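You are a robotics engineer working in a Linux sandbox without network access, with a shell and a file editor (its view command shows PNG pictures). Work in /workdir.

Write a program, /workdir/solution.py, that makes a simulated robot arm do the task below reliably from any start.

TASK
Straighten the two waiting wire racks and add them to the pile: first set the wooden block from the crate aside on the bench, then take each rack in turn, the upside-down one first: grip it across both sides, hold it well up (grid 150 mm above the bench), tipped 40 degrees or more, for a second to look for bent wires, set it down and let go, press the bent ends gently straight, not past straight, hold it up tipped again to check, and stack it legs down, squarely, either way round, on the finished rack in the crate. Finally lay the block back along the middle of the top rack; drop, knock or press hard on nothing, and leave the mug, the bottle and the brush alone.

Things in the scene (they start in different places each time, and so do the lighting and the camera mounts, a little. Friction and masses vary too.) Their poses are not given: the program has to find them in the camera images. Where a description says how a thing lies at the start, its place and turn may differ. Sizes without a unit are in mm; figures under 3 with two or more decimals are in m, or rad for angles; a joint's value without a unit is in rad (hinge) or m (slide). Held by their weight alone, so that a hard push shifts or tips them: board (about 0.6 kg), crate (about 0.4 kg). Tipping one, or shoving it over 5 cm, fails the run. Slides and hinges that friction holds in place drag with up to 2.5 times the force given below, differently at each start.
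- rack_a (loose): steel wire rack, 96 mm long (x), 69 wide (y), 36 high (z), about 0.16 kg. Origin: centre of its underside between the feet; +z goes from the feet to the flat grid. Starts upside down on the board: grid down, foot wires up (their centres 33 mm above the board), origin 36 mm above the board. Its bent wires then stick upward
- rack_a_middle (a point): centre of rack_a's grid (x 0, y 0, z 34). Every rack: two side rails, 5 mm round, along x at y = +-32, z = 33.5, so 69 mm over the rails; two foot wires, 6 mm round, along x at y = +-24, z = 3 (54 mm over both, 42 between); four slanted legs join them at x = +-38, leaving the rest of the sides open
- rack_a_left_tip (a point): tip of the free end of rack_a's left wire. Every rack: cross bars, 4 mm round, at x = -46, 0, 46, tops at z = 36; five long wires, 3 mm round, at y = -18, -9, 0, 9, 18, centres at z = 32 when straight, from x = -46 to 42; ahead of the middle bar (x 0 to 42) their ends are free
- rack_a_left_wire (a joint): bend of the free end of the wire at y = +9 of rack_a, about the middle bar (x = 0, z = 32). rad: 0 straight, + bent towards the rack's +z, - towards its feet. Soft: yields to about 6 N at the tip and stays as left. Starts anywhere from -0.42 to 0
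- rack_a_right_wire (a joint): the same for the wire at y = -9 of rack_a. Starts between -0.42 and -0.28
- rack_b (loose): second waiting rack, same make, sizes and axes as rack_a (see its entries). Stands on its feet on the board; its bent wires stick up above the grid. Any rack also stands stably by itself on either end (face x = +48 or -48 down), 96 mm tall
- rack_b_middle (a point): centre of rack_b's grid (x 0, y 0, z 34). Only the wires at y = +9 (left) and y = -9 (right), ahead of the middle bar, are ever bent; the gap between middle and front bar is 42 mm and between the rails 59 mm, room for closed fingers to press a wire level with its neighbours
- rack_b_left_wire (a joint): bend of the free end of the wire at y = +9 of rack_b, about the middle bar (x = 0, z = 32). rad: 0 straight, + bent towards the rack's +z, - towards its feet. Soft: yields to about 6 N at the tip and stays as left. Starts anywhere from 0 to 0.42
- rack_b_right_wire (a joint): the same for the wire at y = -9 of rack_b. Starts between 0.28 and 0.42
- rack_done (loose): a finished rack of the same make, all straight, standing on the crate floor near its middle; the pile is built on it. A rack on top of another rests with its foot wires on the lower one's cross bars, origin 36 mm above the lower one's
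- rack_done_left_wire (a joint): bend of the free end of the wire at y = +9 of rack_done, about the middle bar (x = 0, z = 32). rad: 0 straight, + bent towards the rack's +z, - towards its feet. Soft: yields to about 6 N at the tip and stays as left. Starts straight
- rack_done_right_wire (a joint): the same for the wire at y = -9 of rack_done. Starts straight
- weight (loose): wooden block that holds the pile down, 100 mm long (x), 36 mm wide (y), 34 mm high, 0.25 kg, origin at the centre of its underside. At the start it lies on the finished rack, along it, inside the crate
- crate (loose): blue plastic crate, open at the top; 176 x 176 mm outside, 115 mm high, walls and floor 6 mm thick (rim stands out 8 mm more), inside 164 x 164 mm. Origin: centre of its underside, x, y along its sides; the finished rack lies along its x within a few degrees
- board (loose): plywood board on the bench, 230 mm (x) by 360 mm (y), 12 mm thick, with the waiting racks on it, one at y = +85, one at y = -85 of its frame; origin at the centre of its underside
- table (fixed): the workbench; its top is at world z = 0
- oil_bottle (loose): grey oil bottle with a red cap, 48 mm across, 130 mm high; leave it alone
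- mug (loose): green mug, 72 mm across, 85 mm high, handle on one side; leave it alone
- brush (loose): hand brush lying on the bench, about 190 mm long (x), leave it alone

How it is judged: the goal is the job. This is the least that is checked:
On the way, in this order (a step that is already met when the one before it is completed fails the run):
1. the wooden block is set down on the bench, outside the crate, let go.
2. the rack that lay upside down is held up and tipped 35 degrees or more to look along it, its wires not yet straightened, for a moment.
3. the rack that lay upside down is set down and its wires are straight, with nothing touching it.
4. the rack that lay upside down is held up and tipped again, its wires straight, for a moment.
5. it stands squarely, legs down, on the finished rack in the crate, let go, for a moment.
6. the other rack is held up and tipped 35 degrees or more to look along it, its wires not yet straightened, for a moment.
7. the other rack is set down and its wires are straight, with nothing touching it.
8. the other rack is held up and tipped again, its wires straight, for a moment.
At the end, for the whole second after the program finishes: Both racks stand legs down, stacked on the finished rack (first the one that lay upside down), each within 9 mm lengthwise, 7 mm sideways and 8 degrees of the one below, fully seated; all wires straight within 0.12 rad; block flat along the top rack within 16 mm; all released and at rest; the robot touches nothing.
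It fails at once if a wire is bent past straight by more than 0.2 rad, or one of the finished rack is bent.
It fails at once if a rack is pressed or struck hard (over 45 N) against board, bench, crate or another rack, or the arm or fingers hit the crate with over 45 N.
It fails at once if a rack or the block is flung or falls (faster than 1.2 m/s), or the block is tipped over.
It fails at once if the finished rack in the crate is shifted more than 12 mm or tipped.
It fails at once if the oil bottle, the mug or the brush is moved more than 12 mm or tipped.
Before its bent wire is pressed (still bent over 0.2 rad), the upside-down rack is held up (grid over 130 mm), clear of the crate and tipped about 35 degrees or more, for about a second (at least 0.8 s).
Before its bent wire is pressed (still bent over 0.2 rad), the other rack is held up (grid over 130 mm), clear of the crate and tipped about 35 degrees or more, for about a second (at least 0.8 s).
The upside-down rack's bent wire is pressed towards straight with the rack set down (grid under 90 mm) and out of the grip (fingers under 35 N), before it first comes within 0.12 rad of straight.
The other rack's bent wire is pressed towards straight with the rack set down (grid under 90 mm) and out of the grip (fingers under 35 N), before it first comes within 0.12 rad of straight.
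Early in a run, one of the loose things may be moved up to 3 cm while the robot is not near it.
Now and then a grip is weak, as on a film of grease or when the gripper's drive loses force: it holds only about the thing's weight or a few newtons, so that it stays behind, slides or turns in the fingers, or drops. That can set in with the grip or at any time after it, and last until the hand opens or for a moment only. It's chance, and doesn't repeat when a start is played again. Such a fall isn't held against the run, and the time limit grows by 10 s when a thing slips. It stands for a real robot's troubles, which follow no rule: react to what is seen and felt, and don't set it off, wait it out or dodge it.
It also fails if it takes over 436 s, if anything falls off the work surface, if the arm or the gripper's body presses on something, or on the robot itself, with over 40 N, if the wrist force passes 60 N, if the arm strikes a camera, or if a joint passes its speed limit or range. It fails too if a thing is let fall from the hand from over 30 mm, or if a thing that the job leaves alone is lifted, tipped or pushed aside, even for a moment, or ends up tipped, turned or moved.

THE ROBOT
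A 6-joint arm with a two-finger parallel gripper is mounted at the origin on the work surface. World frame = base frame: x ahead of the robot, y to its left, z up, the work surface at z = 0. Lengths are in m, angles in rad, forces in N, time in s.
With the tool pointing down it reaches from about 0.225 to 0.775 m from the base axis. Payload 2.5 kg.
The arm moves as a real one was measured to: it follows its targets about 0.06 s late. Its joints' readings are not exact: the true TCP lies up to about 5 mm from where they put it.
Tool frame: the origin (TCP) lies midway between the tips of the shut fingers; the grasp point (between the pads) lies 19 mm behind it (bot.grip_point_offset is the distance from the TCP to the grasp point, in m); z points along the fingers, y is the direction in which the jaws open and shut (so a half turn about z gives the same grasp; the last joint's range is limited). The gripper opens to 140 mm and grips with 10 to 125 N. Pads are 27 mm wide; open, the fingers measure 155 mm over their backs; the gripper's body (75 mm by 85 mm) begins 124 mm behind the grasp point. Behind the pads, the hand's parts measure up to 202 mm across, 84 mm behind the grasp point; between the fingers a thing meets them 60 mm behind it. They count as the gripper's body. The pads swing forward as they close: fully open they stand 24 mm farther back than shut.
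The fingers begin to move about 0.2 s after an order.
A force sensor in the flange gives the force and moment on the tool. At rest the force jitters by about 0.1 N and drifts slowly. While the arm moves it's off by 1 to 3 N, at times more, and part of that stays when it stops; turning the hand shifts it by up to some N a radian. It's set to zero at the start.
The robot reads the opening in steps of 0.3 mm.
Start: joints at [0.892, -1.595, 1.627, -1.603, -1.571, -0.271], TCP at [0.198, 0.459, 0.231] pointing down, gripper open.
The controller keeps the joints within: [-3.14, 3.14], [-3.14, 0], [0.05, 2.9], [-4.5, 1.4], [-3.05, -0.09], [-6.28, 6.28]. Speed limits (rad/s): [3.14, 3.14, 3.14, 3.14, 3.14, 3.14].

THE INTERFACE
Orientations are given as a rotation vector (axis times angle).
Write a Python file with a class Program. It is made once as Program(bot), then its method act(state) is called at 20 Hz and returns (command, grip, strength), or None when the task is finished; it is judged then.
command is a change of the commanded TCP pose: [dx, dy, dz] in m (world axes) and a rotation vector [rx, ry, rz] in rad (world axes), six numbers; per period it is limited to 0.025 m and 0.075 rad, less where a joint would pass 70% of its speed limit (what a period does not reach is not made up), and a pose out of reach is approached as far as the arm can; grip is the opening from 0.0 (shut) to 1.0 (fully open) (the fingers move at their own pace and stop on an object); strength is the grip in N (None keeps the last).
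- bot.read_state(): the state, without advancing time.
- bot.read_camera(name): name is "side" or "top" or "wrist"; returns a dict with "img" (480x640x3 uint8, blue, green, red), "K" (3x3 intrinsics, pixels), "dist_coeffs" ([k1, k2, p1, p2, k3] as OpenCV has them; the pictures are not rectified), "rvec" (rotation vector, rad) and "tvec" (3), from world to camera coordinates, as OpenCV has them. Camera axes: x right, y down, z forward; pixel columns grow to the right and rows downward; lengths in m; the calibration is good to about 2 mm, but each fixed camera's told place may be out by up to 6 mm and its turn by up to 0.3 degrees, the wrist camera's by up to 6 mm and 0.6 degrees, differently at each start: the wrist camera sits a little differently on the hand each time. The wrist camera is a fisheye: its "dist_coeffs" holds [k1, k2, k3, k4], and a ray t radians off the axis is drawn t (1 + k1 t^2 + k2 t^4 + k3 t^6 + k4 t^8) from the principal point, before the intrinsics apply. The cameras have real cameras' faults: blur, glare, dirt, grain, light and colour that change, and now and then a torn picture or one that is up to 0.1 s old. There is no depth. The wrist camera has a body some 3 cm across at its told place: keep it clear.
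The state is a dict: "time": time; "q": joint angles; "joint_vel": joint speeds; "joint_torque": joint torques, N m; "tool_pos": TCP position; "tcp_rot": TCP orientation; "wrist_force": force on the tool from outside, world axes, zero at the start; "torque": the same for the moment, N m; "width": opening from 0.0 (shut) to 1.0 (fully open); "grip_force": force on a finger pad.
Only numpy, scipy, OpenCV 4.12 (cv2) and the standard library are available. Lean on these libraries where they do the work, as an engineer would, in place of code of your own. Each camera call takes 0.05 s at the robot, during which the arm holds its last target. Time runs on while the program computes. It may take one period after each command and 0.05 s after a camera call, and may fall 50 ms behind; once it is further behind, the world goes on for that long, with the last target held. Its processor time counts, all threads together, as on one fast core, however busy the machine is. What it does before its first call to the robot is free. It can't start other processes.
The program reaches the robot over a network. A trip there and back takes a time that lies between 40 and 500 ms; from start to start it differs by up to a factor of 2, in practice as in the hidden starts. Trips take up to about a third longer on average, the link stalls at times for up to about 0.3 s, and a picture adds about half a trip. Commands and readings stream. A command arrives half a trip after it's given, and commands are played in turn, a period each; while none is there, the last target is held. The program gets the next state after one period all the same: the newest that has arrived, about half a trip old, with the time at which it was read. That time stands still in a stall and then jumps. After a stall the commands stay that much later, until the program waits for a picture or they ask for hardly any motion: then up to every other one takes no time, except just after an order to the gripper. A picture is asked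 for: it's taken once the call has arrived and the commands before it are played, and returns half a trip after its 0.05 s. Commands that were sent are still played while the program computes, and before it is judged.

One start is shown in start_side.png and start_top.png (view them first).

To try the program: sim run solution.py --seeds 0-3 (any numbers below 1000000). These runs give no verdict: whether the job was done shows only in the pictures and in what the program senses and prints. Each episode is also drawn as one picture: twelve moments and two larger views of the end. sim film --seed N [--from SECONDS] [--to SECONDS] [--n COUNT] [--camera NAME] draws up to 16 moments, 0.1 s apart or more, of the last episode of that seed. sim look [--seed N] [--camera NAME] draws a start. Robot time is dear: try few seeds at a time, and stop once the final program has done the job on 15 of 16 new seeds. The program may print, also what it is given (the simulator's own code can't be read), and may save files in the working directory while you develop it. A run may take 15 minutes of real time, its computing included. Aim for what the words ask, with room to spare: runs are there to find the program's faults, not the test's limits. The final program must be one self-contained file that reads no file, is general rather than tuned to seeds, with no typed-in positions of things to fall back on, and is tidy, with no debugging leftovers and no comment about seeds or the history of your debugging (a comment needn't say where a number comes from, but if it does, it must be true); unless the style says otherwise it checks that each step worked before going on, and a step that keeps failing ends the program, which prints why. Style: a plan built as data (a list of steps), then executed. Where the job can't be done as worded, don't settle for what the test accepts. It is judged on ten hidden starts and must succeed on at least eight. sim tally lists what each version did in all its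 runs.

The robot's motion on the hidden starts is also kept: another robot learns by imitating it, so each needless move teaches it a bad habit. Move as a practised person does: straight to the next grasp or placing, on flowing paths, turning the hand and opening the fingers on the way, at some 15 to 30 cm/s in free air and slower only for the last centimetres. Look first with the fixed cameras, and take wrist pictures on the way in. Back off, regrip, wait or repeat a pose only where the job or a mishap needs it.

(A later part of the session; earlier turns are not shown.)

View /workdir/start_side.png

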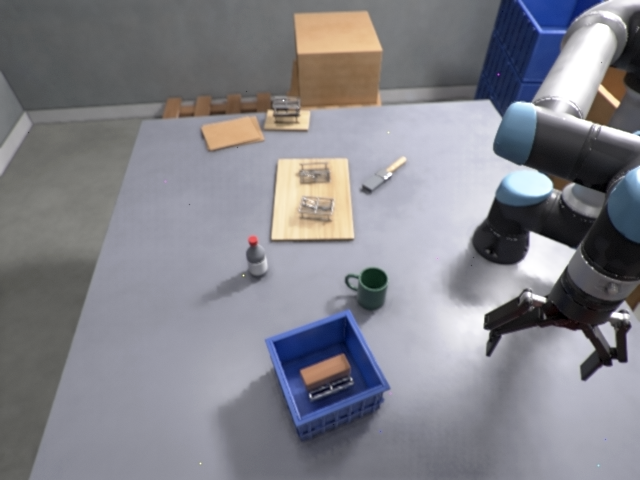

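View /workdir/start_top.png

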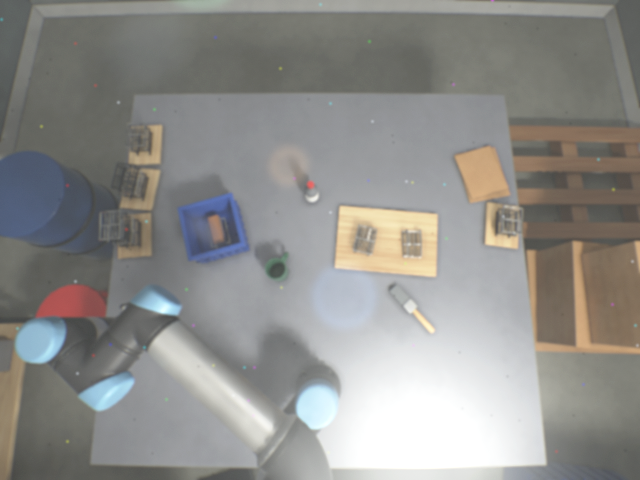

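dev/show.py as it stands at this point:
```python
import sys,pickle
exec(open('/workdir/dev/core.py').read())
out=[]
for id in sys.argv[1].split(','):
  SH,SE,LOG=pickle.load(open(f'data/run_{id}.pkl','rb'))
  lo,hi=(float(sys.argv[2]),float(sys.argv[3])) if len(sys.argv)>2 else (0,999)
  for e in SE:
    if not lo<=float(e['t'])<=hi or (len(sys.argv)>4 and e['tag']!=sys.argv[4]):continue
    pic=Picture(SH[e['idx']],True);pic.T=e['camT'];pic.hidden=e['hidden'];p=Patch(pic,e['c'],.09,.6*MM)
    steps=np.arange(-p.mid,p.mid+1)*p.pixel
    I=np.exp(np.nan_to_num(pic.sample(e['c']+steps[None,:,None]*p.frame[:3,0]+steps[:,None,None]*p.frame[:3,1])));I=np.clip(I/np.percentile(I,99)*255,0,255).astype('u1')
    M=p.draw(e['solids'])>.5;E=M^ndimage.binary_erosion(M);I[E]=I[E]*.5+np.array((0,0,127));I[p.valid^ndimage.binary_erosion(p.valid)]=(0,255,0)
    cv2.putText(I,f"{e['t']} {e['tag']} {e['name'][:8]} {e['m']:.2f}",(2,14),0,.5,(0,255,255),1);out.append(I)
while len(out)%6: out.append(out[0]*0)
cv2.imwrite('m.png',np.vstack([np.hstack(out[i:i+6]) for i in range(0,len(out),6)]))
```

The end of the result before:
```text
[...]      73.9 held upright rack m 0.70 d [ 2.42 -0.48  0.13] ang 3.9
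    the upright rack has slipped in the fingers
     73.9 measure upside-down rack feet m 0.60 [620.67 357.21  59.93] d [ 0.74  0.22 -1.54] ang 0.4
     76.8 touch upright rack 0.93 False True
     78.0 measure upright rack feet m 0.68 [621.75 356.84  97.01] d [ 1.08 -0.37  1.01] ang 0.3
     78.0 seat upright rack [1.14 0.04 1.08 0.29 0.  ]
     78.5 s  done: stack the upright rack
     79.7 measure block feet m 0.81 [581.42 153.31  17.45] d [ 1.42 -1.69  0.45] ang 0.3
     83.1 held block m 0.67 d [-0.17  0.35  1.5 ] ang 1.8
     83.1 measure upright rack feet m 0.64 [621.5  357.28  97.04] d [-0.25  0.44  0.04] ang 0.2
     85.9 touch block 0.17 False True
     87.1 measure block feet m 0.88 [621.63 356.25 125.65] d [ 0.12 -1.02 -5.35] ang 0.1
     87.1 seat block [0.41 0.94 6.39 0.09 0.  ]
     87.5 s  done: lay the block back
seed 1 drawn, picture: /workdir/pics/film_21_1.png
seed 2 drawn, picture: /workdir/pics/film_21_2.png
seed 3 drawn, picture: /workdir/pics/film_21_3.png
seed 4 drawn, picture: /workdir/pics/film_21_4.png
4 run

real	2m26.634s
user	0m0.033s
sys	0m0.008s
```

```bash
cd /workdir; python3 dev/show.py 225960435; cp m.png m2.png;  python3 dev/show.py 225960443,225960126,225960347 0 999 held; python3 dev/plot.py 225960126 9 50
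```

View /workdir/m2.png

View /workdir/m.png

View /workdir/p.png

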